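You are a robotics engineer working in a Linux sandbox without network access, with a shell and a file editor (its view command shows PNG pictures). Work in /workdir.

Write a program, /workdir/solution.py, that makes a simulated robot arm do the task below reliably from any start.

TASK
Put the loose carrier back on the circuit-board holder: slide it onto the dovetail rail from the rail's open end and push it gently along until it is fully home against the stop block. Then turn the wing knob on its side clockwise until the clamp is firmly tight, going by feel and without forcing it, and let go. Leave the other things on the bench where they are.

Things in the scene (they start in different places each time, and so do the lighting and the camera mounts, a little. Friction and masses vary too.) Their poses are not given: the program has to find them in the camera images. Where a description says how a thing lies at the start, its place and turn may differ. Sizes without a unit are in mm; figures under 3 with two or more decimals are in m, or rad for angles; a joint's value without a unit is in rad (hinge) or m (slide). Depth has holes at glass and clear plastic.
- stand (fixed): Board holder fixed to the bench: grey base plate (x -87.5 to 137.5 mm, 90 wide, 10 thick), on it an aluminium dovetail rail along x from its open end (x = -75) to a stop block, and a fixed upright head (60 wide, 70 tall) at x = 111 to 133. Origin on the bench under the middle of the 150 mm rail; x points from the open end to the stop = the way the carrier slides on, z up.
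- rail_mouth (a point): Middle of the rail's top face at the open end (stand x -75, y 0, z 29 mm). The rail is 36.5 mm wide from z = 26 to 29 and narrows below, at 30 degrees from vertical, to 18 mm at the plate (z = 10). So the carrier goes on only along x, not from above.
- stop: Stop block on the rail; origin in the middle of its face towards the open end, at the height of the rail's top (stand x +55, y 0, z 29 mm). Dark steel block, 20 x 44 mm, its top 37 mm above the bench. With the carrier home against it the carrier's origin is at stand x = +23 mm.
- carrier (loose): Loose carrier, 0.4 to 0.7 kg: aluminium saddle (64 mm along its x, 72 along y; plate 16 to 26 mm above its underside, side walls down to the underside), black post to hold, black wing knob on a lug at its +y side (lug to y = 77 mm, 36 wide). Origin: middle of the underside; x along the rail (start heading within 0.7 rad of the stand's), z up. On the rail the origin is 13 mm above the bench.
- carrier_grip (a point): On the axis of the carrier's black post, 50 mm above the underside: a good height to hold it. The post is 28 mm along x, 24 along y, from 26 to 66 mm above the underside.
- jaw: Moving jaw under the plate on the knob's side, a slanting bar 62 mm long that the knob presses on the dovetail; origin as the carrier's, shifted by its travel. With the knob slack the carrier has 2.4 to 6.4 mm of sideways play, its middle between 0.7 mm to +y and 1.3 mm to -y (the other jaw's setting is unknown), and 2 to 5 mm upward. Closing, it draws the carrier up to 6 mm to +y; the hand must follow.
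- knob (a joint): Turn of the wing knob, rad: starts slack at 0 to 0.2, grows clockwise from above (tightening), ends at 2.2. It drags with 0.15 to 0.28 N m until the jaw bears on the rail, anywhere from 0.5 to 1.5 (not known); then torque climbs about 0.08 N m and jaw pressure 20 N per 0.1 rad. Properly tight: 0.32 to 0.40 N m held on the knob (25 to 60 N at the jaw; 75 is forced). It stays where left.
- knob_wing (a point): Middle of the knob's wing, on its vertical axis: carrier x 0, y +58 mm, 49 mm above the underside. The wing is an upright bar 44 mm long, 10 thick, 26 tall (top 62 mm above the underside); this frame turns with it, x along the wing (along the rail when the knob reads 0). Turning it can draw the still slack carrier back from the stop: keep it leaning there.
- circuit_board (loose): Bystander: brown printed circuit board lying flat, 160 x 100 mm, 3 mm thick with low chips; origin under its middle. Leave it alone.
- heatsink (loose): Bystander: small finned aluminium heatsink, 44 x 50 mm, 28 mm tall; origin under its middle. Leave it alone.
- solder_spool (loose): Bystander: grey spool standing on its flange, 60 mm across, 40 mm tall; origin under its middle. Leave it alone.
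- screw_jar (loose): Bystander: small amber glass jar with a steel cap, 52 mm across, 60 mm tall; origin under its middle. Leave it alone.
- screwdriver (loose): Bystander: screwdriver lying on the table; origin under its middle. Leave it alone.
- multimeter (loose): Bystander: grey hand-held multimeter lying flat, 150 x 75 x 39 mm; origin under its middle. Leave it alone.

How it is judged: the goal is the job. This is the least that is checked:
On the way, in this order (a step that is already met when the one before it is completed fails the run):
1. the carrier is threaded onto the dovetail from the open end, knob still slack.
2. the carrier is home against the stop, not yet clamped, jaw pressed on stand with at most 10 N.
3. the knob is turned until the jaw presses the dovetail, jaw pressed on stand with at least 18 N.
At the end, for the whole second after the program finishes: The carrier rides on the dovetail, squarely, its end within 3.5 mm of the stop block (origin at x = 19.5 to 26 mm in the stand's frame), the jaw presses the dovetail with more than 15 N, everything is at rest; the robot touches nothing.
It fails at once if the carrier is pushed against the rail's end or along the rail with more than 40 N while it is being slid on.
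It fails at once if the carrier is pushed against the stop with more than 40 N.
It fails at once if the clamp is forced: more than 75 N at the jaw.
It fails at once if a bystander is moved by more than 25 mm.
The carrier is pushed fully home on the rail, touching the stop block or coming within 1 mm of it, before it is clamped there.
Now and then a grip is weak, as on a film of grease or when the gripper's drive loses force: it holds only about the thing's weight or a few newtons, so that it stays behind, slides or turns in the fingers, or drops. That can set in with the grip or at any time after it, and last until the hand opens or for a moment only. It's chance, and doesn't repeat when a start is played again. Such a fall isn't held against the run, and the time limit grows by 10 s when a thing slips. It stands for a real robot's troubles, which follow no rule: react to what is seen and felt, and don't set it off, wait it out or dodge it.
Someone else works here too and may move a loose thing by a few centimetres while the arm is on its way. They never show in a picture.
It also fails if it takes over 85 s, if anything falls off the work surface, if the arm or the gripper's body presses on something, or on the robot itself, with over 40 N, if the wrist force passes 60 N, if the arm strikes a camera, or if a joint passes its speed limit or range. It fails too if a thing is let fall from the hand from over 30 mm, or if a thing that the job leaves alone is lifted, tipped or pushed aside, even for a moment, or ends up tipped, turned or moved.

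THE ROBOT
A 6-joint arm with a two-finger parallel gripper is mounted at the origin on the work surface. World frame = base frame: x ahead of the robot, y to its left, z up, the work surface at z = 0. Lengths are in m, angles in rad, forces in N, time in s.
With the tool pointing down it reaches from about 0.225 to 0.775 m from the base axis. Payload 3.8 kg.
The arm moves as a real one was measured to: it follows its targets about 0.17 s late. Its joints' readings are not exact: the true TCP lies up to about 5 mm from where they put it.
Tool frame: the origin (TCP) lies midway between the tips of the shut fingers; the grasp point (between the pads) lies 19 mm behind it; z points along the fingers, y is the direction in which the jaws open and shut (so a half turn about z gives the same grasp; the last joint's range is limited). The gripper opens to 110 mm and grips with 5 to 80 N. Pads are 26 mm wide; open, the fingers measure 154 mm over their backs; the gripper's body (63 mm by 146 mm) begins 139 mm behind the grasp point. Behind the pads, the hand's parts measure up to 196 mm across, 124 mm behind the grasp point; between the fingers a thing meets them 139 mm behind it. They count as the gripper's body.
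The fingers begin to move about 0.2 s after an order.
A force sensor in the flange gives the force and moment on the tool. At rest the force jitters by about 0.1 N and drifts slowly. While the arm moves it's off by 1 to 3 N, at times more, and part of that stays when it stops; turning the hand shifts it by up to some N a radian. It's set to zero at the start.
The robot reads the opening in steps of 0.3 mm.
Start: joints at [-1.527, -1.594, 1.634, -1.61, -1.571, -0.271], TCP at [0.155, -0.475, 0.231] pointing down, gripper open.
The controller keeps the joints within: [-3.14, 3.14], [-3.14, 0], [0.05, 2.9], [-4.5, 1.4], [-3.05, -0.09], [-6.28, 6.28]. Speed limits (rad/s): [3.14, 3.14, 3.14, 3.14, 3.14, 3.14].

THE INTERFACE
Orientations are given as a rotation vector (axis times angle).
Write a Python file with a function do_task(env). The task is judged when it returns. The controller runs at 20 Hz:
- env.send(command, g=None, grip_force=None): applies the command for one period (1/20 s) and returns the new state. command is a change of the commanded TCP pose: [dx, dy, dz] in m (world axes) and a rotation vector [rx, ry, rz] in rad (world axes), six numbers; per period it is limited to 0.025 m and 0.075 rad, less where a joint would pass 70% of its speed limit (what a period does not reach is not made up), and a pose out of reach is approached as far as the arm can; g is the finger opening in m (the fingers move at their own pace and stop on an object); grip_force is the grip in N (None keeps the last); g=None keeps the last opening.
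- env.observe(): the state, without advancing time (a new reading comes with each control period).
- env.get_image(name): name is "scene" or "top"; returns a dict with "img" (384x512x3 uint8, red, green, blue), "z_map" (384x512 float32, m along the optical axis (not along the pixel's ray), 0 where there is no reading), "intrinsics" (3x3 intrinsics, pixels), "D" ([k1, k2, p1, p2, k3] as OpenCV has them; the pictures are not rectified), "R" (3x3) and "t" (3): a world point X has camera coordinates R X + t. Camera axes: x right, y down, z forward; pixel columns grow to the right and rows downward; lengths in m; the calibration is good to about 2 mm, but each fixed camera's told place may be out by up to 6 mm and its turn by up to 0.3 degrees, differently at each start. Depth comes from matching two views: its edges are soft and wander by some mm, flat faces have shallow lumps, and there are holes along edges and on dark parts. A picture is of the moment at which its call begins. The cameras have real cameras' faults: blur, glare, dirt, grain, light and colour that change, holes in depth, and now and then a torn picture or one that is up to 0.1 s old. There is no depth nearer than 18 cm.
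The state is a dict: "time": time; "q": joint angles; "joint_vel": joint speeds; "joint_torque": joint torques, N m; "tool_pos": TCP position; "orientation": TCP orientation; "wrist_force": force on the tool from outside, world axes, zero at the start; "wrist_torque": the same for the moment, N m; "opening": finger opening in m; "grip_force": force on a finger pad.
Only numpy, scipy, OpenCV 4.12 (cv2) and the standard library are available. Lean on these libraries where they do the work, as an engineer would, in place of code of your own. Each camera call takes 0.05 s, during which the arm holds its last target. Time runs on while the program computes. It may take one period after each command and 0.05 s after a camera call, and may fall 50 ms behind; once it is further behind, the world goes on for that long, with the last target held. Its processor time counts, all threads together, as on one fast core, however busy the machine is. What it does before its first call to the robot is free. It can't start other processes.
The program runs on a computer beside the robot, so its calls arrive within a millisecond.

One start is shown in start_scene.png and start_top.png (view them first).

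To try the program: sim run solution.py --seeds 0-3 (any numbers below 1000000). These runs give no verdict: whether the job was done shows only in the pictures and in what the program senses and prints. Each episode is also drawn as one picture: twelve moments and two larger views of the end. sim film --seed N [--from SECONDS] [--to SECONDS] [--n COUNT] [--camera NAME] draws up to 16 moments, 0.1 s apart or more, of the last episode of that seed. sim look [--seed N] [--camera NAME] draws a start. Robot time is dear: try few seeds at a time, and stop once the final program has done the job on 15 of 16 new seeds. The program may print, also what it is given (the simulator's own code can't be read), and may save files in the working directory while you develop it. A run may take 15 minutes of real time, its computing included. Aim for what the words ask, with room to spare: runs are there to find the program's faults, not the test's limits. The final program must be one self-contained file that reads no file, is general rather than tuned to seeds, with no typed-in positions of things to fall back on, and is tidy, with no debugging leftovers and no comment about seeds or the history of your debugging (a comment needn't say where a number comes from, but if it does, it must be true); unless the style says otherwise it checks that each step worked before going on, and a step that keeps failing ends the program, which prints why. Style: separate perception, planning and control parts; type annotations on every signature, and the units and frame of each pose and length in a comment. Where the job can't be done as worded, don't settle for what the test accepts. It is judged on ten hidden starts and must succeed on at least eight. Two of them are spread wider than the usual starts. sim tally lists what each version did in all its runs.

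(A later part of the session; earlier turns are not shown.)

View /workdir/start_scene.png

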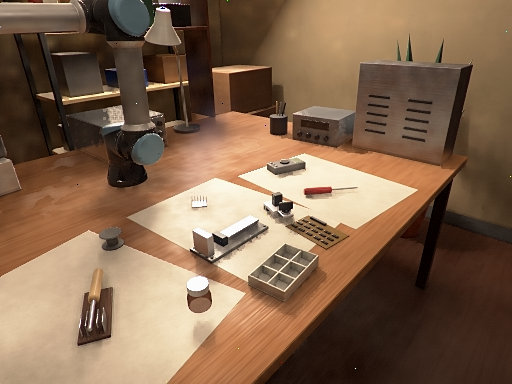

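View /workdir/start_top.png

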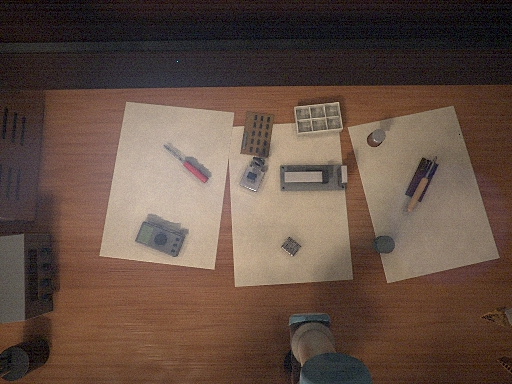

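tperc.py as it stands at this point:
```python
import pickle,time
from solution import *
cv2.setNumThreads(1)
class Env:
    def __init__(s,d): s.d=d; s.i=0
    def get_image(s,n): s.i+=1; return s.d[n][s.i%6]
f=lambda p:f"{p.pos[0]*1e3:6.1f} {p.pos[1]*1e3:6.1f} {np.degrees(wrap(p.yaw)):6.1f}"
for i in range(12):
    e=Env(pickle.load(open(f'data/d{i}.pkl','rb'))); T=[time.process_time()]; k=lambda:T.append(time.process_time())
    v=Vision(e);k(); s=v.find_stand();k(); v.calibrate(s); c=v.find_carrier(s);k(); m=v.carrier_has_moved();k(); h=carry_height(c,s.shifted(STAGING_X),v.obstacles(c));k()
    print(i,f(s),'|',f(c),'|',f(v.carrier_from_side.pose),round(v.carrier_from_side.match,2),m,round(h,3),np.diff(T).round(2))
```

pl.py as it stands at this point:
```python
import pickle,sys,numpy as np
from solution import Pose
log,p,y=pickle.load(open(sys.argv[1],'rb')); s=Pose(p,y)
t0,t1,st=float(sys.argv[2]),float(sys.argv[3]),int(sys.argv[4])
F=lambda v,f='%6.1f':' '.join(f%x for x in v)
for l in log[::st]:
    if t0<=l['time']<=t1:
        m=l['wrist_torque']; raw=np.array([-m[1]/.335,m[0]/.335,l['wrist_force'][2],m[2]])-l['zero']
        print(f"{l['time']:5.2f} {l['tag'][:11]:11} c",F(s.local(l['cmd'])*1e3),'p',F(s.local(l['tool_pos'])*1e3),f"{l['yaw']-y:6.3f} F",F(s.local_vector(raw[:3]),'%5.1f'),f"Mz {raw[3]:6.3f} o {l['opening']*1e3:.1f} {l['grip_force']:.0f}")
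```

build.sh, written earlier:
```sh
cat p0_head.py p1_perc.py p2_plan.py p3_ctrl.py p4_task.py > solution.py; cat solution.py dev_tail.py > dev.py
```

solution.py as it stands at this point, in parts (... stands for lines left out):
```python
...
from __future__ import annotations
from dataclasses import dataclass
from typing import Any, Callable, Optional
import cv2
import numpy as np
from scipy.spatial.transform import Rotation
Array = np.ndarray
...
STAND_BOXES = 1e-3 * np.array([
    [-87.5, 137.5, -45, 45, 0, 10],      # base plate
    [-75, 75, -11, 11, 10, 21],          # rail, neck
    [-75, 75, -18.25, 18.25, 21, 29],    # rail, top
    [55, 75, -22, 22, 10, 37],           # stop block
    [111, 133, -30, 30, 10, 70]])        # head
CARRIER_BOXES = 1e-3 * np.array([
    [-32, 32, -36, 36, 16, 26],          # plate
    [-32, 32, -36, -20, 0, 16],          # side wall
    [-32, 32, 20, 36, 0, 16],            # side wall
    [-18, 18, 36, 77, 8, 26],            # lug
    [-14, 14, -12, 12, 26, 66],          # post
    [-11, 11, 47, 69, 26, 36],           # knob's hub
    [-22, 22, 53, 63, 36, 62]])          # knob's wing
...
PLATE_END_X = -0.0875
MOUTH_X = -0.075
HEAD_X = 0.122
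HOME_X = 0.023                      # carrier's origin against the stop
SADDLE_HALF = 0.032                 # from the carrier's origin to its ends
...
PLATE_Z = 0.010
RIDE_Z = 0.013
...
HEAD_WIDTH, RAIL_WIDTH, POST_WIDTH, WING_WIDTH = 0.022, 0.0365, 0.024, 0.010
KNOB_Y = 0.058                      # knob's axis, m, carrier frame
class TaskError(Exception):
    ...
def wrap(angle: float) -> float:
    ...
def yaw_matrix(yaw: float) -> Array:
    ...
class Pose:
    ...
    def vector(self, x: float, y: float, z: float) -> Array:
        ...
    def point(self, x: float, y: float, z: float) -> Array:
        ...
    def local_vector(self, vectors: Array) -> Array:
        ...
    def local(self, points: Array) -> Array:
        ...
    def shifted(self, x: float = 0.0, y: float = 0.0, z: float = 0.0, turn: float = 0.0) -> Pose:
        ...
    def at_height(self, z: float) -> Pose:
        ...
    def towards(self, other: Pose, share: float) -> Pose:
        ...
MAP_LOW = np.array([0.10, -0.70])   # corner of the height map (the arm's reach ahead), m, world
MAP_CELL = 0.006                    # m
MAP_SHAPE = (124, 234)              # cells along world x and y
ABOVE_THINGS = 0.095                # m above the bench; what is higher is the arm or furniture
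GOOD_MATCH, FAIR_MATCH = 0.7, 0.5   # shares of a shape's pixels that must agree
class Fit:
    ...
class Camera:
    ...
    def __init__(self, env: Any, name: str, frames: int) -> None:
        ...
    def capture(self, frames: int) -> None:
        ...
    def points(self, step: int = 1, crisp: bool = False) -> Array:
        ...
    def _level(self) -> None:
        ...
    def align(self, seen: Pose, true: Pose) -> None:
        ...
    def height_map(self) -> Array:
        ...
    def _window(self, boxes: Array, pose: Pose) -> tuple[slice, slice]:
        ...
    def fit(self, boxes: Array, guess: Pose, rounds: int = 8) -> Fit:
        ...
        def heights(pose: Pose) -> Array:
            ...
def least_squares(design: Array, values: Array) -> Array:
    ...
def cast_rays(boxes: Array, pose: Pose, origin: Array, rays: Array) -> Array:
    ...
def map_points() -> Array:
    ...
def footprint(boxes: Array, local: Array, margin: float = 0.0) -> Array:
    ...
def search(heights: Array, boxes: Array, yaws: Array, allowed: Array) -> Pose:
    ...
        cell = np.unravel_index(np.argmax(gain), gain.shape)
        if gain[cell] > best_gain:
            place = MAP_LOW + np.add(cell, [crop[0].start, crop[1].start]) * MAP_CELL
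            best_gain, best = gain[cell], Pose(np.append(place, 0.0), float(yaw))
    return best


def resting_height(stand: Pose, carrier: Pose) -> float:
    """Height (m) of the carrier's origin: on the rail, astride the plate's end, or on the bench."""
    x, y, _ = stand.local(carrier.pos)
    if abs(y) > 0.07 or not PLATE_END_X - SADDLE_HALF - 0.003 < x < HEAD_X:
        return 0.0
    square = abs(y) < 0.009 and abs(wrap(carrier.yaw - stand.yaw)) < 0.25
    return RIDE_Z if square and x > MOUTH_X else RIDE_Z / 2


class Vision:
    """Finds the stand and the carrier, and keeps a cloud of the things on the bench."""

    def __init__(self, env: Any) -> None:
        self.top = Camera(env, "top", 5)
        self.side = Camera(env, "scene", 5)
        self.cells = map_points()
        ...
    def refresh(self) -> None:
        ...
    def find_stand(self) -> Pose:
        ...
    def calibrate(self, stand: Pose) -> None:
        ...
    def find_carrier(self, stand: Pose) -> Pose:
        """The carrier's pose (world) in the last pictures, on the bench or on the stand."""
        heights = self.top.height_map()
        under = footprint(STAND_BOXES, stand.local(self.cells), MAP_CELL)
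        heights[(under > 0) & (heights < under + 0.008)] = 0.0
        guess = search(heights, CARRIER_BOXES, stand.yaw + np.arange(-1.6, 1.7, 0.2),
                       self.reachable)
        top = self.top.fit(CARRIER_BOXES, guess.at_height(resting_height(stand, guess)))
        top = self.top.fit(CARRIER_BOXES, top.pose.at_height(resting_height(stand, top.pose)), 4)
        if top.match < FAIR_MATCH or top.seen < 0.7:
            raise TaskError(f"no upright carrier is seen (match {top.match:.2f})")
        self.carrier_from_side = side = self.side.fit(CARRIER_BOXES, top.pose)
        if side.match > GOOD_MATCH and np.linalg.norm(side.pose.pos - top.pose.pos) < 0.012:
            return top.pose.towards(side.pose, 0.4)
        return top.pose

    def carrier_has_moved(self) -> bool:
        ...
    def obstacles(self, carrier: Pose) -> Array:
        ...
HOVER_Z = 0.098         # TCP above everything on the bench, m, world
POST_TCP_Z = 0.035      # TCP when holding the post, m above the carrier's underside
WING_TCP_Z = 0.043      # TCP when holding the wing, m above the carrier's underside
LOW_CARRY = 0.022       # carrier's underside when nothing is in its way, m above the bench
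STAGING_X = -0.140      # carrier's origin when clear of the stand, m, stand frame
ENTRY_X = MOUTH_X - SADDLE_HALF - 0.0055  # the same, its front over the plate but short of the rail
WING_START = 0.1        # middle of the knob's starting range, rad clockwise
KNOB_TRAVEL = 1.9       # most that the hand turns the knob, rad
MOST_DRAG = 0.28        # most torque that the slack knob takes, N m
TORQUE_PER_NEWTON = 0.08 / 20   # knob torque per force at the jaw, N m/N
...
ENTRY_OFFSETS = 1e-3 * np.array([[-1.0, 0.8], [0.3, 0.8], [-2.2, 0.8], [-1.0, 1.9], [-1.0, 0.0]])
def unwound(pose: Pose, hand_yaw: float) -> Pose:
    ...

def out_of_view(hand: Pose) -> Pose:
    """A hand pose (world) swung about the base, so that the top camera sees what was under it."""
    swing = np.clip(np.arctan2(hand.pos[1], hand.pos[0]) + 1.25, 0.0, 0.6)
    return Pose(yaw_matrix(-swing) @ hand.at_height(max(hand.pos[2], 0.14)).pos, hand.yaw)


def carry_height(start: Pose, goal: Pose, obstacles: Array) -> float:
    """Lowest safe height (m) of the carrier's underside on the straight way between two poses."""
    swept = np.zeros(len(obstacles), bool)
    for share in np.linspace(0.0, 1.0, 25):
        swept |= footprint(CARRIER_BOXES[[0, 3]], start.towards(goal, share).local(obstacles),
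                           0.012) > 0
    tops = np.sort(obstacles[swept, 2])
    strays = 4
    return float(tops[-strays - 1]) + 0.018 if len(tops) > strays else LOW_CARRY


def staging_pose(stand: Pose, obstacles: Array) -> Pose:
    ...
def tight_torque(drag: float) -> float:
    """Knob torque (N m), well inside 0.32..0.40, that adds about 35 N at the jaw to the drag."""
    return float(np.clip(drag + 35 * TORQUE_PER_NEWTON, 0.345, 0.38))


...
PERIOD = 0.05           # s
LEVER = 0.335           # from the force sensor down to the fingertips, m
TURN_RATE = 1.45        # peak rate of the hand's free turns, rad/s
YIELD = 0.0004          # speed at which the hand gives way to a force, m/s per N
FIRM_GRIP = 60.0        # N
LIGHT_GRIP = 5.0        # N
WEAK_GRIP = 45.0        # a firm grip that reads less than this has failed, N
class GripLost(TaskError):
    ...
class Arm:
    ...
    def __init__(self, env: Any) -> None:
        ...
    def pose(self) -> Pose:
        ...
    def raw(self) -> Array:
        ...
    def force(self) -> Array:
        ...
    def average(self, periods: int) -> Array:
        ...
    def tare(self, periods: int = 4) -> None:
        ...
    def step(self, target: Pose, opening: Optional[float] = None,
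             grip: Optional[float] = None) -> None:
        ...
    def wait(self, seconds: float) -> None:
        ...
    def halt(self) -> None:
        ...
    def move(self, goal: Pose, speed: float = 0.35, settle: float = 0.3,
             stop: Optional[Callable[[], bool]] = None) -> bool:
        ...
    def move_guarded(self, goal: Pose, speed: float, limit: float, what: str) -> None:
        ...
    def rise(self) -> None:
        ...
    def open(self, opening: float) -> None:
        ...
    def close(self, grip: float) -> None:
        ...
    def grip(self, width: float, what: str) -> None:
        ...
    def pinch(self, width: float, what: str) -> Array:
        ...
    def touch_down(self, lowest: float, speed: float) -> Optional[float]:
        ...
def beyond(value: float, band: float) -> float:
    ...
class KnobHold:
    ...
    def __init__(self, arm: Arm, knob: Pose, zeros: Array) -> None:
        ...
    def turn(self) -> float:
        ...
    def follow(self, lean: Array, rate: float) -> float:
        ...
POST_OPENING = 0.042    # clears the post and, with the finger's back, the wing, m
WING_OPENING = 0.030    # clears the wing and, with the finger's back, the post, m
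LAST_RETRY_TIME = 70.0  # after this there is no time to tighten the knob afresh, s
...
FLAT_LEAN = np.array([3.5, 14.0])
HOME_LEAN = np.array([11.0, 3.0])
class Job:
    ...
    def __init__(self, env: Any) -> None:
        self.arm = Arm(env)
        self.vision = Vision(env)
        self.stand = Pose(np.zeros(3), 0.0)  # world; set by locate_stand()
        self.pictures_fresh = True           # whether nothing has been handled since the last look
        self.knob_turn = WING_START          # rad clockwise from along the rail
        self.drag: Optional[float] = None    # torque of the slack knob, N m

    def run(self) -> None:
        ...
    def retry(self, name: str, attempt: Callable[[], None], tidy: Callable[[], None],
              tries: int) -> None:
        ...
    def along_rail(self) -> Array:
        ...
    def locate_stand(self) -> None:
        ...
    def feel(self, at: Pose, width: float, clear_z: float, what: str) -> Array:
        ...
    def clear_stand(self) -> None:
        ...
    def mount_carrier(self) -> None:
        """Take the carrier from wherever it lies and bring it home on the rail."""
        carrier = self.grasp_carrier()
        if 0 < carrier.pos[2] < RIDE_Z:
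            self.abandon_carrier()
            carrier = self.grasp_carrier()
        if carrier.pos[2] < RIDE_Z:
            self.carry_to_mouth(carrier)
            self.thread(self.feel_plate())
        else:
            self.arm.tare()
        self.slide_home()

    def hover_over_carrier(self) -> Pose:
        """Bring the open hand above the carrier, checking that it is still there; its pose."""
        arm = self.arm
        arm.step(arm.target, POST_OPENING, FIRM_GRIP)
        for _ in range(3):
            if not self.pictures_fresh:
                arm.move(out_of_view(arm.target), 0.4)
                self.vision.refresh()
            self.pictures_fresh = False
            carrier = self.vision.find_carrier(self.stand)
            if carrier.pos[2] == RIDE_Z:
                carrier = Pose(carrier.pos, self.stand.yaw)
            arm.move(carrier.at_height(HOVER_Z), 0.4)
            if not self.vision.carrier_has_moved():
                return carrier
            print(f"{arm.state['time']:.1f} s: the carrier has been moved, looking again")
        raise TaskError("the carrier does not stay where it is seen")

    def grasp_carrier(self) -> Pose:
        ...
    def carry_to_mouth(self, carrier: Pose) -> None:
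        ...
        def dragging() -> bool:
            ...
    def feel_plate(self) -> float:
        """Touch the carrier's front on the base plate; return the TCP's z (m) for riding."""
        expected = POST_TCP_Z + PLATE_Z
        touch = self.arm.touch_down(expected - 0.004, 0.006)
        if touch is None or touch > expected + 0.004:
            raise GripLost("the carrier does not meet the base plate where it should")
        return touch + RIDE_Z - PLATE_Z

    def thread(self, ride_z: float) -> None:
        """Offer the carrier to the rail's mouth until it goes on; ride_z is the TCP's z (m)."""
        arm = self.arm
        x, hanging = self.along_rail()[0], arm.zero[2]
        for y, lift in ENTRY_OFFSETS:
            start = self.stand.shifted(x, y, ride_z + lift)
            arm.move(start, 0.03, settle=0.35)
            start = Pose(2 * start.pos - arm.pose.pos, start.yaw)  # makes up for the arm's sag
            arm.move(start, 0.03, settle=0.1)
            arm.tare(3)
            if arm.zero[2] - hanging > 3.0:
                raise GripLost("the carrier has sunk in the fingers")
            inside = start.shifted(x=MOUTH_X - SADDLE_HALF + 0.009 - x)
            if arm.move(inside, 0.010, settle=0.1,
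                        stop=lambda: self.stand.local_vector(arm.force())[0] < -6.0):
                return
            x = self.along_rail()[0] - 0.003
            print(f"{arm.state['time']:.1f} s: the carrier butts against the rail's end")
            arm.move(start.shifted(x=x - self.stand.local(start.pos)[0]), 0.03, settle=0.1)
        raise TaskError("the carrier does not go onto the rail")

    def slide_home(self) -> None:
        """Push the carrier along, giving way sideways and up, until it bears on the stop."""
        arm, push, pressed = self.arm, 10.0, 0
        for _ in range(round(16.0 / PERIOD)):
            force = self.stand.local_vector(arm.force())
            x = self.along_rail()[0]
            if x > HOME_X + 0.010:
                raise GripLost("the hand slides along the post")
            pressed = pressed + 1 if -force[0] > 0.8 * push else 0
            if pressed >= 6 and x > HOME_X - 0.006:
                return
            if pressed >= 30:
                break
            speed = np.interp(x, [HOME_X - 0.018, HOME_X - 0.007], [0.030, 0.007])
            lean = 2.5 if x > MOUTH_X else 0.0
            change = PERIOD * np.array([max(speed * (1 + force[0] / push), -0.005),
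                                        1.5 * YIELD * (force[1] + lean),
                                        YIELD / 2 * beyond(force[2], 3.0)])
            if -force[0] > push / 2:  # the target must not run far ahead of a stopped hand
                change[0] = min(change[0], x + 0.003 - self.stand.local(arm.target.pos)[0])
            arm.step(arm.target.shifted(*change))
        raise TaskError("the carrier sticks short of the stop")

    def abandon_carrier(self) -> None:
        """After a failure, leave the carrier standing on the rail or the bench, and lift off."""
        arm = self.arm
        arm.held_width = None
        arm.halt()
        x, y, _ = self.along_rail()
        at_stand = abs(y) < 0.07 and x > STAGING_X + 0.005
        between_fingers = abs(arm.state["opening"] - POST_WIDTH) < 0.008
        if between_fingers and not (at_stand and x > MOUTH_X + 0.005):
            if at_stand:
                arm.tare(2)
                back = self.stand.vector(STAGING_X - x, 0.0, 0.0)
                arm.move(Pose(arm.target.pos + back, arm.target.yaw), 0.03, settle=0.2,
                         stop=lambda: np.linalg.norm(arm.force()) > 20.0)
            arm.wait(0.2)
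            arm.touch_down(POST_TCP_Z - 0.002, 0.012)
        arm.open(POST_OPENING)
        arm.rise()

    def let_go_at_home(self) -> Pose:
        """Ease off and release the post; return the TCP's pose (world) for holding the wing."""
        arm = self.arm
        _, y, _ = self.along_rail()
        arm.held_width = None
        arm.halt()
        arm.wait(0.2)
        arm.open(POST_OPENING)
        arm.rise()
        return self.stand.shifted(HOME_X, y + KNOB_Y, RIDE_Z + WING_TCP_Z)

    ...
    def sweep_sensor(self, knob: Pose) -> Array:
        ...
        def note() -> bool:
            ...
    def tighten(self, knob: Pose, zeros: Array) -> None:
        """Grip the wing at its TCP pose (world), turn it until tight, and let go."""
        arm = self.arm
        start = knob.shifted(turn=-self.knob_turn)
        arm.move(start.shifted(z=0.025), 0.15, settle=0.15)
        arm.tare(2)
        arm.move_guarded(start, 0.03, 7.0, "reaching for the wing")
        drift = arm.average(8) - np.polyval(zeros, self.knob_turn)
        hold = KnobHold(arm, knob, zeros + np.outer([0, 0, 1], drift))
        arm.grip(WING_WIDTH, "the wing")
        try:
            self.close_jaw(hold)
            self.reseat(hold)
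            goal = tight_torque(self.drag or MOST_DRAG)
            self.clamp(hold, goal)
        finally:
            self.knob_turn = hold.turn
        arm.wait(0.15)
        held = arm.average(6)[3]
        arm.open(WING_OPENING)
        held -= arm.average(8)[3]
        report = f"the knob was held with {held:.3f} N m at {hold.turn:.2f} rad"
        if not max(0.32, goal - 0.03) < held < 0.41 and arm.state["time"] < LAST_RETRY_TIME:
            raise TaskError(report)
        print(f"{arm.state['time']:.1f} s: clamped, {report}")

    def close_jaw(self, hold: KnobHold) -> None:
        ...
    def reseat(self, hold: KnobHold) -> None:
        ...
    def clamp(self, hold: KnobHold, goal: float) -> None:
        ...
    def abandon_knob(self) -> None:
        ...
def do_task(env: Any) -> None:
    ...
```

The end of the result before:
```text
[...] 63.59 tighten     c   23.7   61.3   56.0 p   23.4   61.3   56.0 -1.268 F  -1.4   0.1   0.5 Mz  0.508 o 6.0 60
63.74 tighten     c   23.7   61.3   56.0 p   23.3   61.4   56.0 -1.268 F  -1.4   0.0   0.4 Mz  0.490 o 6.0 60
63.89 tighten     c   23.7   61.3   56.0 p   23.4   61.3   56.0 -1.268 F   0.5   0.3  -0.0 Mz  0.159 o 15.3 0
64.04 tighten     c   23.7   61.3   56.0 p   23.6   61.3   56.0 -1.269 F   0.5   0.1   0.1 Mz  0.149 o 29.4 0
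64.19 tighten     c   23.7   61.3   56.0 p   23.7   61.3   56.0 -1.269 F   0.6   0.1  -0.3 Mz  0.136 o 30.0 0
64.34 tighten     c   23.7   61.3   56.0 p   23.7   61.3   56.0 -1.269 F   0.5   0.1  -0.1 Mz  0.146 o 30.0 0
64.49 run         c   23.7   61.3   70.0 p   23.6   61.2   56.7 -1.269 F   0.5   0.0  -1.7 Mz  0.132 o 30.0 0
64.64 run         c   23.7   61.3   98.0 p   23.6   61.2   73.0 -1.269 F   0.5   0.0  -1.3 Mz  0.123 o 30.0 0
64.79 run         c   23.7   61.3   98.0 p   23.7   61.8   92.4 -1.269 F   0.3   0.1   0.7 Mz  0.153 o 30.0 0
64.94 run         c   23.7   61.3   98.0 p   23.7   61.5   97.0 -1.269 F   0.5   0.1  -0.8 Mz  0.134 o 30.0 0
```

```bash
cd /workdir; python3 - <<'E'
def sub(s,a,b):
    assert s.count(a)==1,a
    return s.replace(a,b)
s=open('p1_perc.py').read()
i=s.index("def resting_height"); j=s.index("class Vision")
s=s[:i]+s[j:]
i=s.index("        heights = self.top.height_map()\n        under"); j=s.index("        if top.match < FAIR_MATCH or top.seen")
s=s[:i]+'''        heights, local = self.top.height_map(), stand.local(self.cells)
        under = footprint(STAND_BOXES, local, MAP_CELL)
        heights[(under > 0) & (heights < under + 0.006)] = 0.0
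        yaws = stand.yaw + np.arange(-1.6, 1.7, 0.2)
        on_bench = search(heights, CARRIER_BOXES, yaws, self.reachable)
        over_stand = ((np.abs(local[..., 1]) < 0.05) & (local[..., 0] < HOME_X + 0.01)
                      & (local[..., 0] > PLATE_END_X - SADDLE_HALF))
        raised = search(heights, CARRIER_BOXES + [0, 0, 0, 0, PLATE_Z, PLATE_Z], yaws[4:-4],
                        over_stand)
        guesses = [on_bench, raised.at_height(RIDE_Z / 2), raised.at_height(RIDE_Z)]
        top = max((self.top.fit(CARRIER_BOXES, guess) for guess in guesses),
                  key=lambda fit: fit.match)
'''+s[j:]
open('p1_perc.py','w').write(s)

s=open('p2_plan.py').read()
s=sub(s,"def carry_height(",'''def lies_on_stand(stand: Pose, place: Array) -> bool:
    """Whether a carrier with its origin at place (m, world) reaches over the base plate."""
    x, y, _ = stand.local(place)
    return bool(abs(y) < 0.07 and PLATE_END_X - SADDLE_HALF - 0.003 < x < HEAD_X)


def rides_on_rail(stand: Pose, carrier: Pose) -> bool:
    """Whether a carrier (world) is far enough on the rail to lie level by itself."""
    x, y, _ = stand.local(carrier.pos)
    return bool(MOUTH_X + 0.004 < x < HEAD_X and abs(y) < 0.01
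                and abs(wrap(carrier.yaw - stand.yaw)) < 0.25)


def carry_height(''')
s=sub(s,"about 35 N","about 40 N")
s=sub(s,"35 * TORQUE_PER_NEWTON, 0.345, 0.38)","40 * TORQUE_PER_NEWTON, 0.35, 0.385)")
open('p2_plan.py','w').write(s)

s=open('p4_task.py').read()
s=sub(s,'''        if 0 < carrier.pos[2] < RIDE_Z:
            self.abandon_carrier()
            carrier = self.grasp_carrier()
        if carrier.pos[2] < RIDE_Z:
            self.carry_to_mouth(carrier)
            self.thread(self.feel_plate())
        else:
            self.arm.tare()
        self.slide_home()
''','''        if lies_on_stand(self.stand, carrier.pos) and not rides_on_rail(self.stand, carrier):
            self.set_down()  # it lies tilted, and so it would sit in the hand
            self.arm.open(POST_OPENING)
            self.arm.rise()
            carrier = self.grasp_carrier()
        if rides_on_rail(self.stand, carrier):
            self.arm.tare()
        else:
            self.carry_to_mouth(carrier)
            self.thread(self.feel_plate())
        self.slide_home()
''')
s=sub(s,'''            if carrier.pos[2] == RIDE_Z:
                carrier = Pose(carrier.pos, self.stand.yaw)
''','''            if rides_on_rail(self.stand, carrier):
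                carrier = Pose(carrier.pos, self.stand.yaw).at_height(RIDE_Z)
''')
i=s.index("    def abandon_carrier"); j=s.index("    def let_go_at_home")
s=s[:i]+'''    def set_down(self) -> None:
        """Draw the held carrier off the stand, if it is over it, and lower it onto the bench."""
        arm = self.arm
        if lies_on_stand(self.stand, arm.pose.pos):
            arm.tare(2)
            back = self.stand.vector(STAGING_X - self.along_rail()[0], 0.0, 0.0)
            arm.move(Pose(arm.target.pos + back, arm.target.yaw), 0.03, settle=0.0,
                     stop=lambda: np.linalg.norm(arm.force()) > 20.0)
        arm.wait(0.2)
        arm.touch_down(POST_TCP_Z - 0.002, 0.012)

    def abandon_carrier(self) -> None:
        """After a failure, leave the carrier standing on the rail or the bench, and lift off."""
        arm = self.arm
        arm.held_width = None
        arm.halt()

        def post_in_fingers() -> bool:
            return abs(arm.state["opening"] - POST_WIDTH) < 0.008

        if post_in_fingers() and not rides_on_rail(self.stand, arm.pose):
            at_mouth = (lies_on_stand(self.stand, arm.pose.pos)
                        and arm.pose.pos[2] < POST_TCP_Z + LOW_CARRY)
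            if at_mouth and self.grip_lost:  # a fresh grip is needed to draw it off the plate
                arm.open(POST_OPENING)
                arm.close(FIRM_GRIP)
            if post_in_fingers():
                self.set_down()
        arm.open(POST_OPENING)
        arm.rise()

'''+s[j:]
s=sub(s,'''                tidy()
''','''                self.grip_lost = isinstance(error, GripLost)
                tidy()
''')
s=sub(s,"        self.knob_turn = WING_START ","        self.grip_lost = False               # whether the last failure was one of the grip\n        self.knob_turn = WING_START ")
s=sub(s,'raise GripLost("the carrier does not meet','raise TaskError("the carrier does not meet')
s=sub(s,'''            if arm.move(inside, 0.010, settle=0.1,
                        stop=lambda: self.stand.local_vector(arm.force())[0] < -6.0):
                return
''','''            if arm.move(inside, 0.010, settle=0.1, stop=butts):
                return
''')
s=sub(s,'''        x, hanging = self.along_rail()[0], arm.zero[2]
        for y, lift''','''        x, hanging = self.along_rail()[0], arm.zero[2]

        def butts() -> bool:
            self.check_weight()
            return bool(self.stand.local_vector(arm.force())[0] < -6.0)

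        for y, lift''')
s=sub(s,'''    def slide_home(self)''','''    def check_weight(self) -> None:
        """Raise GripLost if the carrier's weight has left the hand since the last tare."""
        self.unloaded = self.unloaded + 1 if self.arm.force()[2] > 3.0 else 0
        if self.unloaded >= 5:
            raise GripLost("the carrier has sunk in the fingers")

    def slide_home(self)''')
s=sub(s,'''            if x > HOME_X + 0.010:''','''            if x < MOUTH_X:
                self.check_weight()
            if x > HOME_X + 0.010:''')
s=sub(s,"        self.knob_turn = WING_START ","        self.unloaded = 0                    # periods in a row without the carrier's weight\n        self.knob_turn = WING_START ")
s=sub(s,"goal - 0.03) < held","goal - 0.028) < held")
open('p4_task.py','w').write(s)
E
sh build.sh; python3 tperc.py | cut -c1-125
mk(){ (cat solution.py fault_tail.py; echo "NAME='$1';TAG='$2';COND=lambda j,x:$3;HIDE=$4;EXTRA=$5") > f_$1.py; }
mk mouth slide_home "x>-0.095" True 0.0028
mk air carry_to_mouth "-0.3<x<-0.2" False 0.004
mk knob clamp "True" False 0.012
sim run f_mouth.py --seeds 4 ; sim run f_air.py --seeds 0;  sim run f_knob.py --seeds 10
```

```text
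0  517.2  -69.8 -107.2 |  531.6  371.9  -57.6 |  530.2  375.7  -58.8 0.86 False 0.045 [0.13 0.74 0.62 0.05 0.03]
1  506.2   11.3 -104.0 |  518.1  288.4  -96.9 |  518.2  289.2  -97.9 0.9 False 0.022 [0.16 0.62 0.6  0.05 0.02]
2  438.7   -8.4  -87.4 |  419.4  303.1  -90.6 |  418.7  302.9  -90.7 0.88 False 0.022 [0.11 0.71 0.64 0.04 0.03]
3  619.1   -0.6 -104.2 |  555.3  242.0 -116.9 |  554.4  241.5 -116.0 0.88 False 0.022 [0.11 0.67 0.57 0.05 0.02]
4  573.4   60.0  -74.6 |  493.9  245.0 -110.8 |  493.8  246.9 -111.5 0.92 False 0.022 [0.09 0.65 0.59 0.04 0.02]
5  418.9   87.9  -79.9 |  531.1  293.9  -79.9 |  531.3  293.9  -79.1 0.84 False 0.022 [0.1  0.6  0.58 0.04 0.02]
6  496.7   13.0  -94.4 |  492.3  358.2  -92.0 |  490.4  360.0  -92.0 0.88 False 0.022 [0.11 0.59 0.48 0.04 0.02]
7  489.4   63.4  -99.4 |  362.7  362.3  -72.1 |  361.8  367.4  -71.6 0.93 False 0.022 [0.09 0.55 0.5  0.04 0.02]
8  610.9  -50.2  -97.9 |  538.1  206.7 -130.1 |  536.3  207.6 -129.6 0.91 False 0.022 [0.1  0.62 0.59 0.04 0.03]
9  480.3 -147.8  -80.6 |  436.2  177.1  -56.2 |  436.0  178.7  -54.1 0.97 False 0.022 [0.1  0.67 0.57 0.05 0.02]
10  614.3  -12.1 -102.5 |  421.6  169.5  -79.7 |  421.3  168.6  -78.2 0.9 False 0.022 [0.09 0.55 0.54 0.04 0.03]
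11  395.4 -138.7 -106.0 |  396.8  379.9 -104.9 |  394.8  383.0 -104.9 0.89 False 0.044 [0.17 0.67 0.55 0.04 0.02]
seed 4: ran (67.41 s, 0.76 s of it while the program computed)
  peaks (forces smoothed over 0.04 s; joint_speed as a share of its limit): {'wrist_N': 15.19, 'joint_speed': 0.54}
  printed:
    FAULT 24.1 -0.09371050341639943
    24.6 s, mounting the carrier: the carrier has sunk in the fingers
    65.6 s: clamped, the knob was held with 0.365 N m at 1.06 rad
    done at 66.1
seed 4 drawn, picture: /workdir/pics/film_35_4.png
1 run
seed 0: ran (57.91 s, 1.41 s of it while the program computed)
  peaks (forces smoothed over 0.04 s; joint_speed as a share of its limit): {'wrist_N': 16.66, 'joint_speed': 0.55}
  printed:
    FAULT 18.7 -0.2944459740759299
    18.9 s, mounting the carrier: the grip gave way
    56.1 s: clamped, the knob was held with 0.405 N m at 0.74 rad
    done at 56.6
seed 0 drawn, picture: /workdir/pics/film_36_0.png
1 run
seed 10: ran (52.02 s, 0.72 s of it while the program computed)
  peaks (forces smoothed over 0.04 s; joint_speed as a share of its limit): {'wrist_N': 16.16, 'joint_speed': 0.54}
  printed:
    FAULT 40.4 0.023025399864340587
    40.6 s, tightening the knob: the grip gave way
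    50.2 s: clamped, the knob was held with 0.385 N m at 0.70 rad
    done at 50.7
seed 10 drawn, picture: /workdir/pics/film_37_10.png
1 run
```

```bash
cd /workdir; (cat solution.py fault_tail.py; echo "NAME='butt';TAG='slide_home';COND=lambda j,x:x>-0.095;HIDE=True;EXTRA=0.0028
ENTRY_OFFSETS=np.vstack([[-.001,-.0012],ENTRY_OFFSETS]); Job.grip_lost=property(lambda s:False,lambda s,v:None)") > f_butt.py; sim run f_butt.py --seeds 4; python3 pl.py logs/butt.pkl 22 27 2; awk 'length>100{print FILENAME": "FNR}' solution.py; sed -n '/^# The job/,$p' solution.py
```

```text
seed 4: ran (81.13 s, 1.03 s of it while the program computed)
  peaks (forces smoothed over 0.04 s; joint_speed as a share of its limit): {'wrist_N': 15.52, 'joint_speed': 0.54}
  printed:
    22.9 s: the carrier butts against the rail's end
    FAULT 25.5 -0.0937917822856754
    26.0 s, mounting the carrier: the carrier has sunk in the fingers
    55.4 s: the carrier butts against the rail's end
    79.3 s: clamped, the knob was held with 0.394 N m at 1.05 rad
    done at 79.8
seed 4 drawn, picture: /workdir/pics/film_38_4.png
1 run
22.07 thread      c -112.3   -0.5   47.8 p -112.5   -1.0   47.0 -0.000 F  -0.0   0.0  -0.2 Mz -0.014 o 21.9 60
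22.17 thread      c -111.3   -0.5   47.8 p -112.3   -1.0   47.0  0.000 F  -0.1  -0.0  -0.4 Mz -0.015 o 21.9 60
22.27 thread      c -110.3   -0.5   47.8 p -111.7   -1.0   47.0  0.000 F  -0.1   0.0  -0.7 Mz -0.006 o 21.9 60
22.37 thread      c -109.3   -0.5   47.8 p -110.8   -1.0   47.0  0.000 F  -0.1   0.1  -0.7 Mz  0.007 o 21.9 60
22.47 thread      c -108.3   -0.5   47.8 p -109.8   -1.0   47.0  0.000 F  -0.1   0.1  -0.8 Mz -0.012 o 21.9 60
22.57 thread      c -107.3   -0.5   47.8 p -108.8   -1.0   47.0 -0.000 F   0.0  -0.0  -1.1 Mz -0.002 o 21.9 60
22.67 thread      c -106.3   -0.5   47.8 p -107.8   -1.0   47.0  0.000 F  -0.0   0.0  -1.1 Mz  0.010 o 21.9 60
22.77 thread      c -105.3   -0.5   47.8 p -107.1   -1.0   47.1 -0.000 F  -3.5   0.1  -0.5 Mz  0.045 o 21.9 60
22.87 thread      c -104.4   -0.5   47.8 p -106.8   -1.0   47.2  0.000 F  -7.7   0.2  -0.4 Mz  0.070 o 21.9 60
22.97 thread      c -107.5   -0.9   47.3 p -106.8   -1.1   47.3  0.001 F  -8.3   0.8  -0.1 Mz  0.079 o 21.9 60
23.07 thread      c -109.6   -0.5   47.8 p -107.3   -1.2   47.0  0.001 F  -1.5   0.3  -1.0 Mz  0.029 o 21.9 60
23.17 thread      c -109.6   -0.5   47.8 p -108.3   -1.2   46.9  0.000 F  -0.1   0.0  -0.9 Mz  0.002 o 21.9 60
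23.27 thread      c -109.6   -1.0   49.0 p -109.1   -1.2   47.2  0.000 F  -0.0   0.1  -0.2 Mz  0.008 o 21.9 60
23.37 thread      c -109.6   -1.0   49.0 p -109.4   -1.3   47.9  0.000 F   0.0  -0.0  -0.7 Mz -0.020 o 21.9 60
23.47 thread      c -109.6   -1.0   49.0 p -109.5   -1.4   48.2  0.000 F   0.1   0.0  -0.5 Mz  0.007 o 21.9 60
23.57 thread      c -109.6   -1.0   49.0 p -109.5   -1.5   48.3  0.000 F   0.0   0.0  -0.4 Mz -0.001 o 21.9 60
23.67 thread      c -109.8   -0.5   49.7 p -109.5   -1.5   48.4 -0.000 F   0.1  -0.1  -1.2 Mz -0.006 o 21.9 60
23.77 thread      c -109.8   -0.5   49.7 p -109.6   -1.2   48.8 -0.000 F   0.1   0.0  -0.5 Mz -0.003 o 21.9 60
23.87 thread      c -109.8   -0.5   49.7 p -109.6   -1.0   49.0 -0.000 F   0.1   0.0  -0.7 Mz  0.002 o 21.9 60
23.97 thread      c -109.0   -0.5   49.7 p -109.6   -1.0   49.0  0.000 F  -0.0  -0.0   0.1 Mz -0.025 o 21.9 60
24.07 thread      c -108.1   -0.5   49.7 p -109.2   -1.0   49.0 -0.000 F  -0.0   0.0   0.4 Mz  0.008 o 21.9 60
24.17 thread      c -107.1   -0.5   49.7 p -108.5   -1.0   49.0  0.000 F  -0.0  -0.1  -0.1 Mz -0.017 o 21.9 60
24.27 thread      c -106.1   -0.5   49.7 p -107.5   -1.0   49.0 -0.000 F  -0.0   0.0  -0.3 Mz -0.009 o 21.9 60
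24.37 thread      c -105.2   -0.5   49.7 p -106.6   -1.0   49.0  0.000 F  -0.1  -0.1  -0.2 Mz -0.013 o 21.9 60
24.47 thread      c -104.2   -0.5   49.7 p -105.6   -1.0   49.0 -0.000 F  -0.2   0.0  -0.6 Mz -0.008 o 21.9 60
24.57 thread      c -103.2   -0.5   49.7 p -104.7   -1.0   49.0  0.000 F  -0.2   0.1  -0.5 Mz  0.005 o 21.9 60
24.67 thread      c -102.2   -0.5   49.7 p -103.7   -1.0   49.1 -0.000 F  -0.2   0.2  -0.5 Mz  0.025 o 21.9 60
24.77 thread      c -101.3   -0.5   49.7 p -102.7   -1.0   49.1 -0.000 F  -0.2   0.2  -0.3 Mz  0.009 o 21.9 60
24.87 thread      c -100.3   -0.5   49.7 p -101.8   -1.0   49.1  0.000 F  -0.2   0.2  -0.8 Mz  0.007 o 21.9 60
24.97 thread      c  -99.3   -0.5   49.7 p -100.8   -1.0   49.1  0.000 F  -0.2   0.2  -1.0 Mz -0.002 o 21.9 60
25.07 thread      c  -98.4   -0.5   49.7 p  -99.8   -1.0   49.1  0.000 F  -0.2   0.4  -1.1 Mz  0.017 o 21.9 60
25.17 thread      c  -98.1   -0.5   49.7 p  -98.9   -1.0   49.1  0.000 F  -0.2   0.4  -0.7 Mz  0.025 o 21.9 60
25.27 slide_home  c  -96.6   -0.5   49.7 p  -98.3   -1.0   49.1 -0.000 F  -0.2   0.4  -0.9 Mz  0.020 o 21.9 60
25.37 slide_home  c  -93.7   -0.5   49.7 p  -97.3   -1.0   49.1  0.000 F  -0.4   0.5  -0.7 Mz  0.010 o 21.9 60
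25.47 slide_home  c  -90.9   -0.5   49.7 p  -95.1   -1.0   49.1  0.000 F  -0.2   0.4  -1.2 Mz  0.020 o 21.9 60
25.57 slide_home  c  -87.9   -0.4   49.7 p  -92.4   -0.9   49.1  0.000 F  -0.3   0.5  -0.8 Mz  0.037 o 21.9 60
25.67 slide_home  c  -85.0   -0.4   49.7 p  -89.6   -0.9   49.1  0.000 F  -0.3   0.4  -0.8 Mz  0.033 o 21.9 60
25.77 slide_home  c  -82.1   -0.4   49.7 p  -86.7   -0.9   49.1  0.000 F  -0.5   0.0   1.0 Mz  0.006 o 21.9 60
25.87 slide_home  c  -79.2   -0.4   49.8 p  -83.9   -0.4   49.7  0.000 F  -0.1   0.2   6.0 Mz  0.026 o 21.9 60
25.97 slide_home  c  -76.2   -0.4   49.8 p  -80.9   -0.4   49.8  0.000 F  -0.2   0.2   6.0 Mz  0.017 o 21.9 60
26.07 abandon_car c  -79.5   -0.4   49.8 p  -78.0   -0.4   49.8  0.000 F   0.2   0.1   5.2 Mz  0.027 o 21.9 60
26.17 set_down    c  -79.5   -0.4   49.8 p  -78.0   -0.3   49.9 -0.000 F  -0.1   0.2   6.3 Mz  0.034 o 21.9 60
26.27 set_down    c  -81.7   -0.4   49.8 p  -79.0   -0.4   49.8 -0.000 F  -0.1   0.0  -0.6 Mz -0.009 o 21.9 60
26.37 set_down    c  -84.6   -0.4   49.8 p  -80.6   -0.4   49.8 -0.000 F  -0.1  -0.1  -1.3 Mz -0.010 o 21.9 60
26.47 set_down    c  -87.6   -0.4   49.8 p  -83.1   -0.4   49.8 -0.000 F  -0.1  -0.1  -0.8 Mz -0.023 o 21.9 60
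26.57 set_down    c  -90.5   -0.4   49.8 p  -85.9   -0.4   49.8 -0.000 F  -0.1  -0.1  -0.3 Mz -0.030 o 21.9 60
26.67 set_down    c  -93.5   -0.4   49.8 p  -88.8   -0.3   49.8  0.000 F  -0.0  -0.2  -1.0 Mz -0.044 o 21.9 60
26.77 set_down    c  -96.4   -0.4   49.8 p  -91.7   -0.4   49.8 -0.000 F  -0.1  -0.1  -0.9 Mz -0.014 o 21.9 60
26.87 set_down    c  -99.4   -0.4   49.8 p  -94.7   -0.4   49.8  0.000 F  -0.1  -0.1  -0.6 Mz -0.018 o 21.9 60
26.97 set_down    c -102.4   -0.4   49.8 p  -97.6   -0.3   49.8  0.000 F  -0.1  -0.1  -0.6 Mz -0.012 o 21.9 60
solution.py: 725
# The job
# ======================================================================================

POST_OPENING = 0.042    # clears the post and, with the finger's back, the wing, m
WING_OPENING = 0.030    # clears the wing and, with the finger's back, the post, m
LAST_RETRY_TIME = 70.0  # after this there is no time to tighten the knob afresh, s
# Leans on the knob, N, stand x and y. The first keeps the slack carrier flat on its fixed jaw, so
# that the knob's drag does not twist it in its play; the second pushes it against the stop.
FLAT_LEAN = np.array([3.5, 14.0])
HOME_LEAN = np.array([11.0, 3.0])


class Job:
    """The steps of the task, each with its check, and the retries."""

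    def __init__(self, env: Any) -> None:
        self.arm = Arm(env)
        self.vision = Vision(env)
        self.stand = Pose(np.zeros(3), 0.0)  # world; set by locate_stand()
        self.pictures_fresh = True           # whether nothing has been handled since the last look
        self.grip_lost = False               # whether the last failure was one of the grip
        self.unloaded = 0                    # periods in a row without the carrier's weight
        self.knob_turn = WING_START          # rad clockwise from along the rail
        self.drag: Optional[float] = None    # torque of the slack knob, N m

    def run(self) -> None:
        """Do the whole task."""
        self.retry("locating the stand", self.locate_stand, self.clear_stand, 3)
        self.retry("mounting the carrier", self.mount_carrier, self.abandon_carrier, 5)
        knob = self.let_go_at_home()
        zeros = self.sweep_sensor(knob)
        self.retry("tightening the knob", lambda: self.tighten(knob, zeros), self.abandon_knob, 4)
        self.arm.rise()
        self.arm.wait(0.3)

    def retry(self, name: str, attempt: Callable[[], None], tidy: Callable[[], None],
              tries: int) -> None:
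        """Run a step, tidying up after each failure, until it works or the tries are spent."""
        for _ in range(tries):
            try:
                return attempt()
            except TaskError as error:
                print(f"{self.arm.state['time']:.1f} s, {name}: {error}")
                self.grip_lost = isinstance(error, GripLost)
                tidy()
        raise TaskError(f"{name} failed {tries} times")

    def along_rail(self) -> Array:
        """The TCP's position in the stand's frame, m."""
        return self.stand.local(self.arm.pose.pos)

    # ---- the stand

    def locate_stand(self) -> None:
        """See the stand, then feel its head and its rail: the cameras alone are too coarse."""
        if not self.pictures_fresh:
            self.vision.refresh()
        self.pictures_fresh = False
        stand = unwound(self.vision.find_stand(), self.arm.target.yaw)
        head = self.feel(stand.shifted(HEAD_X, 0.0, 0.055, np.pi / 2), HEAD_WIDTH, 0.075, "the head")
        stand = stand.shifted(x=stand.local(head)[0] - HEAD_X)
        rail = self.feel(stand.shifted(MOUTH_X + 0.018, 0.0, 0.019), RAIL_WIDTH, 0.036, "the rail")
        self.stand = stand.shifted(y=stand.local(rail)[1])
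        self.vision.calibrate(self.stand)
        self.pictures_fresh = True

    def feel(self, at: Pose, width: float, clear_z: float, what: str) -> Array:
        """Pinch a part of the stand at a TCP pose (world), coming down slowly from clear_z (m).

        Returns the middle (m, world) of the part, whose width (m) is known.
        """
        arm, opening = self.arm, width + 0.030
        arm.step(arm.target, opening, FIRM_GRIP)
        arm.move(at.at_height(HOVER_Z), 0.45, settle=0.0)
        arm.move(at.at_height(clear_z + 0.002), 0.25, settle=0.2)
        arm.tare(2)
        arm.move_guarded(at, 0.03, 8.0, f"reaching for {what}")
        arm.tare(3)
        middle = arm.pinch(width, what)
        arm.open(opening)
        arm.rise()
        return middle

    def clear_stand(self) -> None:
        """After a failed touch, take the hand off the stand and out of the picture."""
        self.arm.open(0.07)
        self.arm.rise()
        self.arm.move(out_of_view(self.arm.target))

    # ---- the carrier

    def mount_carrier(self) -> None:
        """Take the carrier from wherever it lies and bring it home on the rail."""
        carrier = self.grasp_carrier()
        if lies_on_stand(self.stand, carrier.pos) and not rides_on_rail(self.stand, carrier):
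            self.set_down()  # it lies tilted, and so it would sit in the hand
            self.arm.open(POST_OPENING)
            self.arm.rise()
            carrier = self.grasp_carrier()
        if rides_on_rail(self.stand, carrier):
            self.arm.tare()
        else:
            self.carry_to_mouth(carrier)
            self.thread(self.feel_plate())
        self.slide_home()

    def hover_over_carrier(self) -> Pose:
        """Bring the open hand above the carrier, checking that it is still there; its pose."""
        arm = self.arm
        arm.step(arm.target, POST_OPENING, FIRM_GRIP)
        for _ in range(3):
            if not self.pictures_fresh:
                arm.move(out_of_view(arm.target), 0.4)
                self.vision.refresh()
            self.pictures_fresh = False
            carrier = self.vision.find_carrier(self.stand)
            if rides_on_rail(self.stand, carrier):
                carrier = Pose(carrier.pos, self.stand.yaw).at_height(RIDE_Z)
            arm.move(carrier.at_height(HOVER_Z), 0.4)
            if not self.vision.carrier_has_moved():
                return carrier
            print(f"{arm.state['time']:.1f} s: the carrier has been moved, looking again")
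        raise TaskError("the carrier does not stay where it is seen")

    def grasp_carrier(self) -> Pose:
        """Grip the post across the carrier's y, which centres it; return the carrier's pose."""
        arm, carrier = self.arm, self.hover_over_carrier()
        arm.tare(2)
        arm.move(carrier.shifted(z=0.076), 0.15, settle=0.1)
        arm.move_guarded(carrier.shifted(z=POST_TCP_Z), 0.03, 7.0, "reaching for the post")
        arm.tare()
        arm.grip(POST_WIDTH, "the post")
        return carrier

    def carry_to_mouth(self, carrier: Pose) -> None:
        """Lift the carrier from its pose (world), weigh it, and bring it before the rail."""
        arm, obstacles = self.arm, self.vision.obstacles(carrier)
        staging = staging_pose(self.stand, obstacles)
        height = POST_TCP_Z + carry_height(carrier, staging, obstacles)
        unloaded = arm.zero[2]
        arm.move(arm.target.at_height(height), 0.08)
        arm.tare()
        if unloaded - arm.zero[2] < 2.0:
            raise GripLost("the carrier stayed behind")

        def dragging() -> bool:
            return bool(np.linalg.norm(arm.force()[:2]) > 1.4)

        if not arm.move(staging.at_height(height), 0.15, settle=0.1, stop=dragging):
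            raise GripLost("the carrier drags")
        entry = self.stand.shifted(ENTRY_X, ENTRY_OFFSETS[0, 0], POST_TCP_Z + PLATE_Z + 0.008)
        arm.move_guarded(staging.at_height(entry.pos[2]), 0.03, 9.0, "lowering the carrier")
        arm.move_guarded(entry, 0.03, 6.0, "bringing the carrier over the plate")

    def feel_plate(self) -> float:
        """Touch the carrier's front on the base plate; return the TCP's z (m) for riding."""
        expected = POST_TCP_Z + PLATE_Z
        touch = self.arm.touch_down(expected - 0.004, 0.006)
        if touch is None or touch > expected + 0.004:
            raise TaskError("the carrier does not meet the base plate where it should")
        return touch + RIDE_Z - PLATE_Z

    def thread(self, ride_z: float) -> None:
        """Offer the carrier to the rail's mouth until it goes on; ride_z is the TCP's z (m)."""
        arm = self.arm
        x, hanging = self.along_rail()[0], arm.zero[2]

        def butts() -> bool:
            self.check_weight()
            return bool(self.stand.local_vector(arm.force())[0] < -6.0)

        for y, lift in ENTRY_OFFSETS:
            start = self.stand.shifted(x, y, ride_z + lift)
            arm.move(start, 0.03, settle=0.35)
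            start = Pose(2 * start.pos - arm.pose.pos, start.yaw)  # makes up for the arm's sag
            arm.move(start, 0.03, settle=0.1)
            arm.tare(3)
            if arm.zero[2] - hanging > 3.0:
                raise GripLost("the carrier has sunk in the fingers")
            inside = start.shifted(x=MOUTH_X - SADDLE_HALF + 0.009 - x)
            if arm.move(inside, 0.010, settle=0.1, stop=butts):
                return
            x = self.along_rail()[0] - 0.003
            print(f"{arm.state['time']:.1f} s: the carrier butts against the rail's end")
            arm.move(start.shifted(x=x - self.stand.local(start.pos)[0]), 0.03, settle=0.1)
        raise TaskError("the carrier does not go onto the rail")

    def check_weight(self) -> None:
        """Raise GripLost if the carrier's weight has left the hand since the last tare."""
        self.unloaded = self.unloaded + 1 if self.arm.force()[2] > 3.0 else 0
        if self.unloaded >= 5:
            raise GripLost("the carrier has sunk in the fingers")

    def slide_home(self) -> None:
        """Push the carrier along, giving way sideways and up, until it bears on the stop."""
        arm, push, pressed = self.arm, 10.0, 0
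        for _ in range(round(16.0 / PERIOD)):
            force = self.stand.local_vector(arm.force())
            x = self.along_rail()[0]
            if x < MOUTH_X:
                self.check_weight()
            if x > HOME_X + 0.010:
                raise GripLost("the hand slides along the post")
            pressed = pressed + 1 if -force[0] > 0.8 * push else 0
            if pressed >= 6 and x > HOME_X - 0.006:
                return
            if pressed >= 30:
                break
            speed = np.interp(x, [HOME_X - 0.018, HOME_X - 0.007], [0.030, 0.007])
            lean = 2.5 if x > MOUTH_X else 0.0
            change = PERIOD * np.array([max(speed * (1 + force[0] / push), -0.005),
                                        1.5 * YIELD * (force[1] + lean),
                                        YIELD / 2 * beyond(force[2], 3.0)])
            if -force[0] > push / 2:  # the target must not run far ahead of a stopped hand
                change[0] = min(change[0], x + 0.003 - self.stand.local(arm.target.pos)[0])
            arm.step(arm.target.shifted(*change))
        raise TaskError("the carrier sticks short of the stop")

    def set_down(self) -> None:
        """Draw the held carrier off the stand, if it is over it, and lower it onto the bench."""
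        arm = self.arm
        if lies_on_stand(self.stand, arm.pose.pos):
            arm.tare(2)
            back = self.stand.vector(STAGING_X - self.along_rail()[0], 0.0, 0.0)
            arm.move(Pose(arm.target.pos + back, arm.target.yaw), 0.03, settle=0.0,
                     stop=lambda: np.linalg.norm(arm.force()) > 20.0)
        arm.wait(0.2)
        arm.touch_down(POST_TCP_Z - 0.002, 0.012)

    def abandon_carrier(self) -> None:
        """After a failure, leave the carrier standing on the rail or the bench, and lift off."""
        arm = self.arm
        arm.held_width = None
        arm.halt()

        def post_in_fingers() -> bool:
            return abs(arm.state["opening"] - POST_WIDTH) < 0.008

        if post_in_fingers() and not rides_on_rail(self.stand, arm.pose):
            at_mouth = (lies_on_stand(self.stand, arm.pose.pos)
                        and arm.pose.pos[2] < POST_TCP_Z + LOW_CARRY)
            if at_mouth and self.grip_lost:  # a fresh grip is needed to draw it off the plate
                arm.open(POST_OPENING)
                arm.close(FIRM_GRIP)
            if post_in_fingers():
                self.set_down()
        arm.open(POST_OPENING)
        arm.rise()

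    def let_go_at_home(self) -> Pose:
        """Ease off and release the post; return the TCP's pose (world) for holding the wing."""
        arm = self.arm
        _, y, _ = self.along_rail()
        arm.held_width = None
        arm.halt()
        arm.wait(0.2)
        arm.open(POST_OPENING)
        arm.rise()
        return self.stand.shifted(HOME_X, y + KNOB_Y, RIDE_Z + WING_TCP_Z)

    # ---- the knob

    def sweep_sensor(self, knob: Pose) -> Array:
        """Turn the free hand there and back above the knob, since turning shifts the sensor's zero.

        Returns the zero as polynomials (3, 4) in the clockwise turn (rad) from the knob's pose.
        """
        arm, above = self.arm, knob.at_height(HOVER_Z)
        arm.step(arm.target, WING_OPENING)
        arm.move(above, 0.25, settle=0.1)
        turns, readings = [], []

        def note() -> bool:
            turns.append(knob.yaw - arm.pose.yaw)
            readings.append(arm.raw())
            return False

        arm.move(above.shifted(turn=-KNOB_TRAVEL), settle=0.1, stop=note)
        arm.move(above.shifted(turn=-self.knob_turn), settle=0.1, stop=note)
        return np.polyfit(turns, readings, 2)

    def tighten(self, knob: Pose, zeros: Array) -> None:
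        """Grip the wing at its TCP pose (world), turn it until tight, and let go."""
        arm = self.arm
        start = knob.shifted(turn=-self.knob_turn)
        arm.move(start.shifted(z=0.025), 0.15, settle=0.15)
        arm.tare(2)
        arm.move_guarded(start, 0.03, 7.0, "reaching for the wing")
        drift = arm.average(8) - np.polyval(zeros, self.knob_turn)
        hold = KnobHold(arm, knob, zeros + np.outer([0, 0, 1], drift))
        arm.grip(WING_WIDTH, "the wing")
        try:
            self.close_jaw(hold)
            self.reseat(hold)
            goal = tight_torque(self.drag or MOST_DRAG)
            self.clamp(hold, goal)
        finally:
            self.knob_turn = hold.turn
        arm.wait(0.15)
        held = arm.average(6)[3]
        arm.open(WING_OPENING)
        held -= arm.average(8)[3]
        report = f"the knob was held with {held:.3f} N m at {hold.turn:.2f} rad"
        if not max(0.32, goal - 0.028) < held < 0.41 and arm.state["time"] < LAST_RETRY_TIME:
            raise TaskError(report)
        print(f"{arm.state['time']:.1f} s: clamped, {report}")

    def close_jaw(self, hold: KnobHold) -> None:
        """Turn until the jaw is felt to bear, measuring the slack knob's drag on the way."""
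        for _ in range(12):
            hold.follow(FLAT_LEAN, 0.0)
        first, torques, slack = hold.turn, [0.0], []
        while hold.turn < KNOB_TRAVEL:
            rise = np.mean(torques[-3:]) - min(self.drag or MOST_DRAG, MOST_DRAG)
            if rise > 0.06:
                return
            torques.append(hold.follow(FLAT_LEAN, np.interp(rise, [0.025, 0.05], [0.35, 0.15])))
            if self.drag is None and hold.turn > first + 0.06:
                slack.append(torques[-1])
                if hold.turn > first + 0.28:
                    self.drag = float(np.median(slack))
        raise TaskError("the knob turns without getting tight")

    def reseat(self, hold: KnobHold) -> None:
        """Ease the jaw a little and push the carrier home: closing it draws the carrier back."""
        for rate in [-0.45] * 10 + [0.0] * 6:
            hold.follow(HOME_LEAN, rate)

    def clamp(self, hold: KnobHold, goal: float) -> None:
        """Tighten to goal (N m): leaning on the stop, and the last bit upright, to read true."""
        torques = [0.0]
        while np.mean(torques[-3:]) < goal - 0.025:
            if hold.turn > KNOB_TRAVEL:
                raise TaskError("the knob turns without getting tight")
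            rate = np.clip(2.0 * (goal - np.mean(torques[-3:])), 0.1, 0.3)
            torques.append(hold.follow(HOME_LEAN, rate))
        upright = np.zeros(2)
        torques = [hold.follow(upright, 0.0) for _ in range(8)]
        for _ in range(round(4.0 / PERIOD)):
            torques.append(hold.follow(upright, 0.04))
            if np.mean(torques[-6:]) > goal - 0.010:
                return
        raise TaskError("the knob's torque does not climb")

    def abandon_knob(self) -> None:
        """After a failure, release the wing, so that the next grip cannot tighten it by closing."""
        self.arm.held_width = None
        self.arm.halt()
        self.arm.open(WING_OPENING)
        self.arm.move(self.arm.target.at_height(RIDE_Z + WING_TCP_Z + 0.030), 0.1, settle=0.1)
        self.knob_turn = max(self.knob_turn - 0.15, WING_START)


def do_task(env: Any) -> None:
    """Mount and clamp the carrier; print why if that cannot be done."""
    cv2.setNumThreads(1)
    try:
        Job(env).run()
    except TaskError as error:
        print(f"Giving up: {error}")
```

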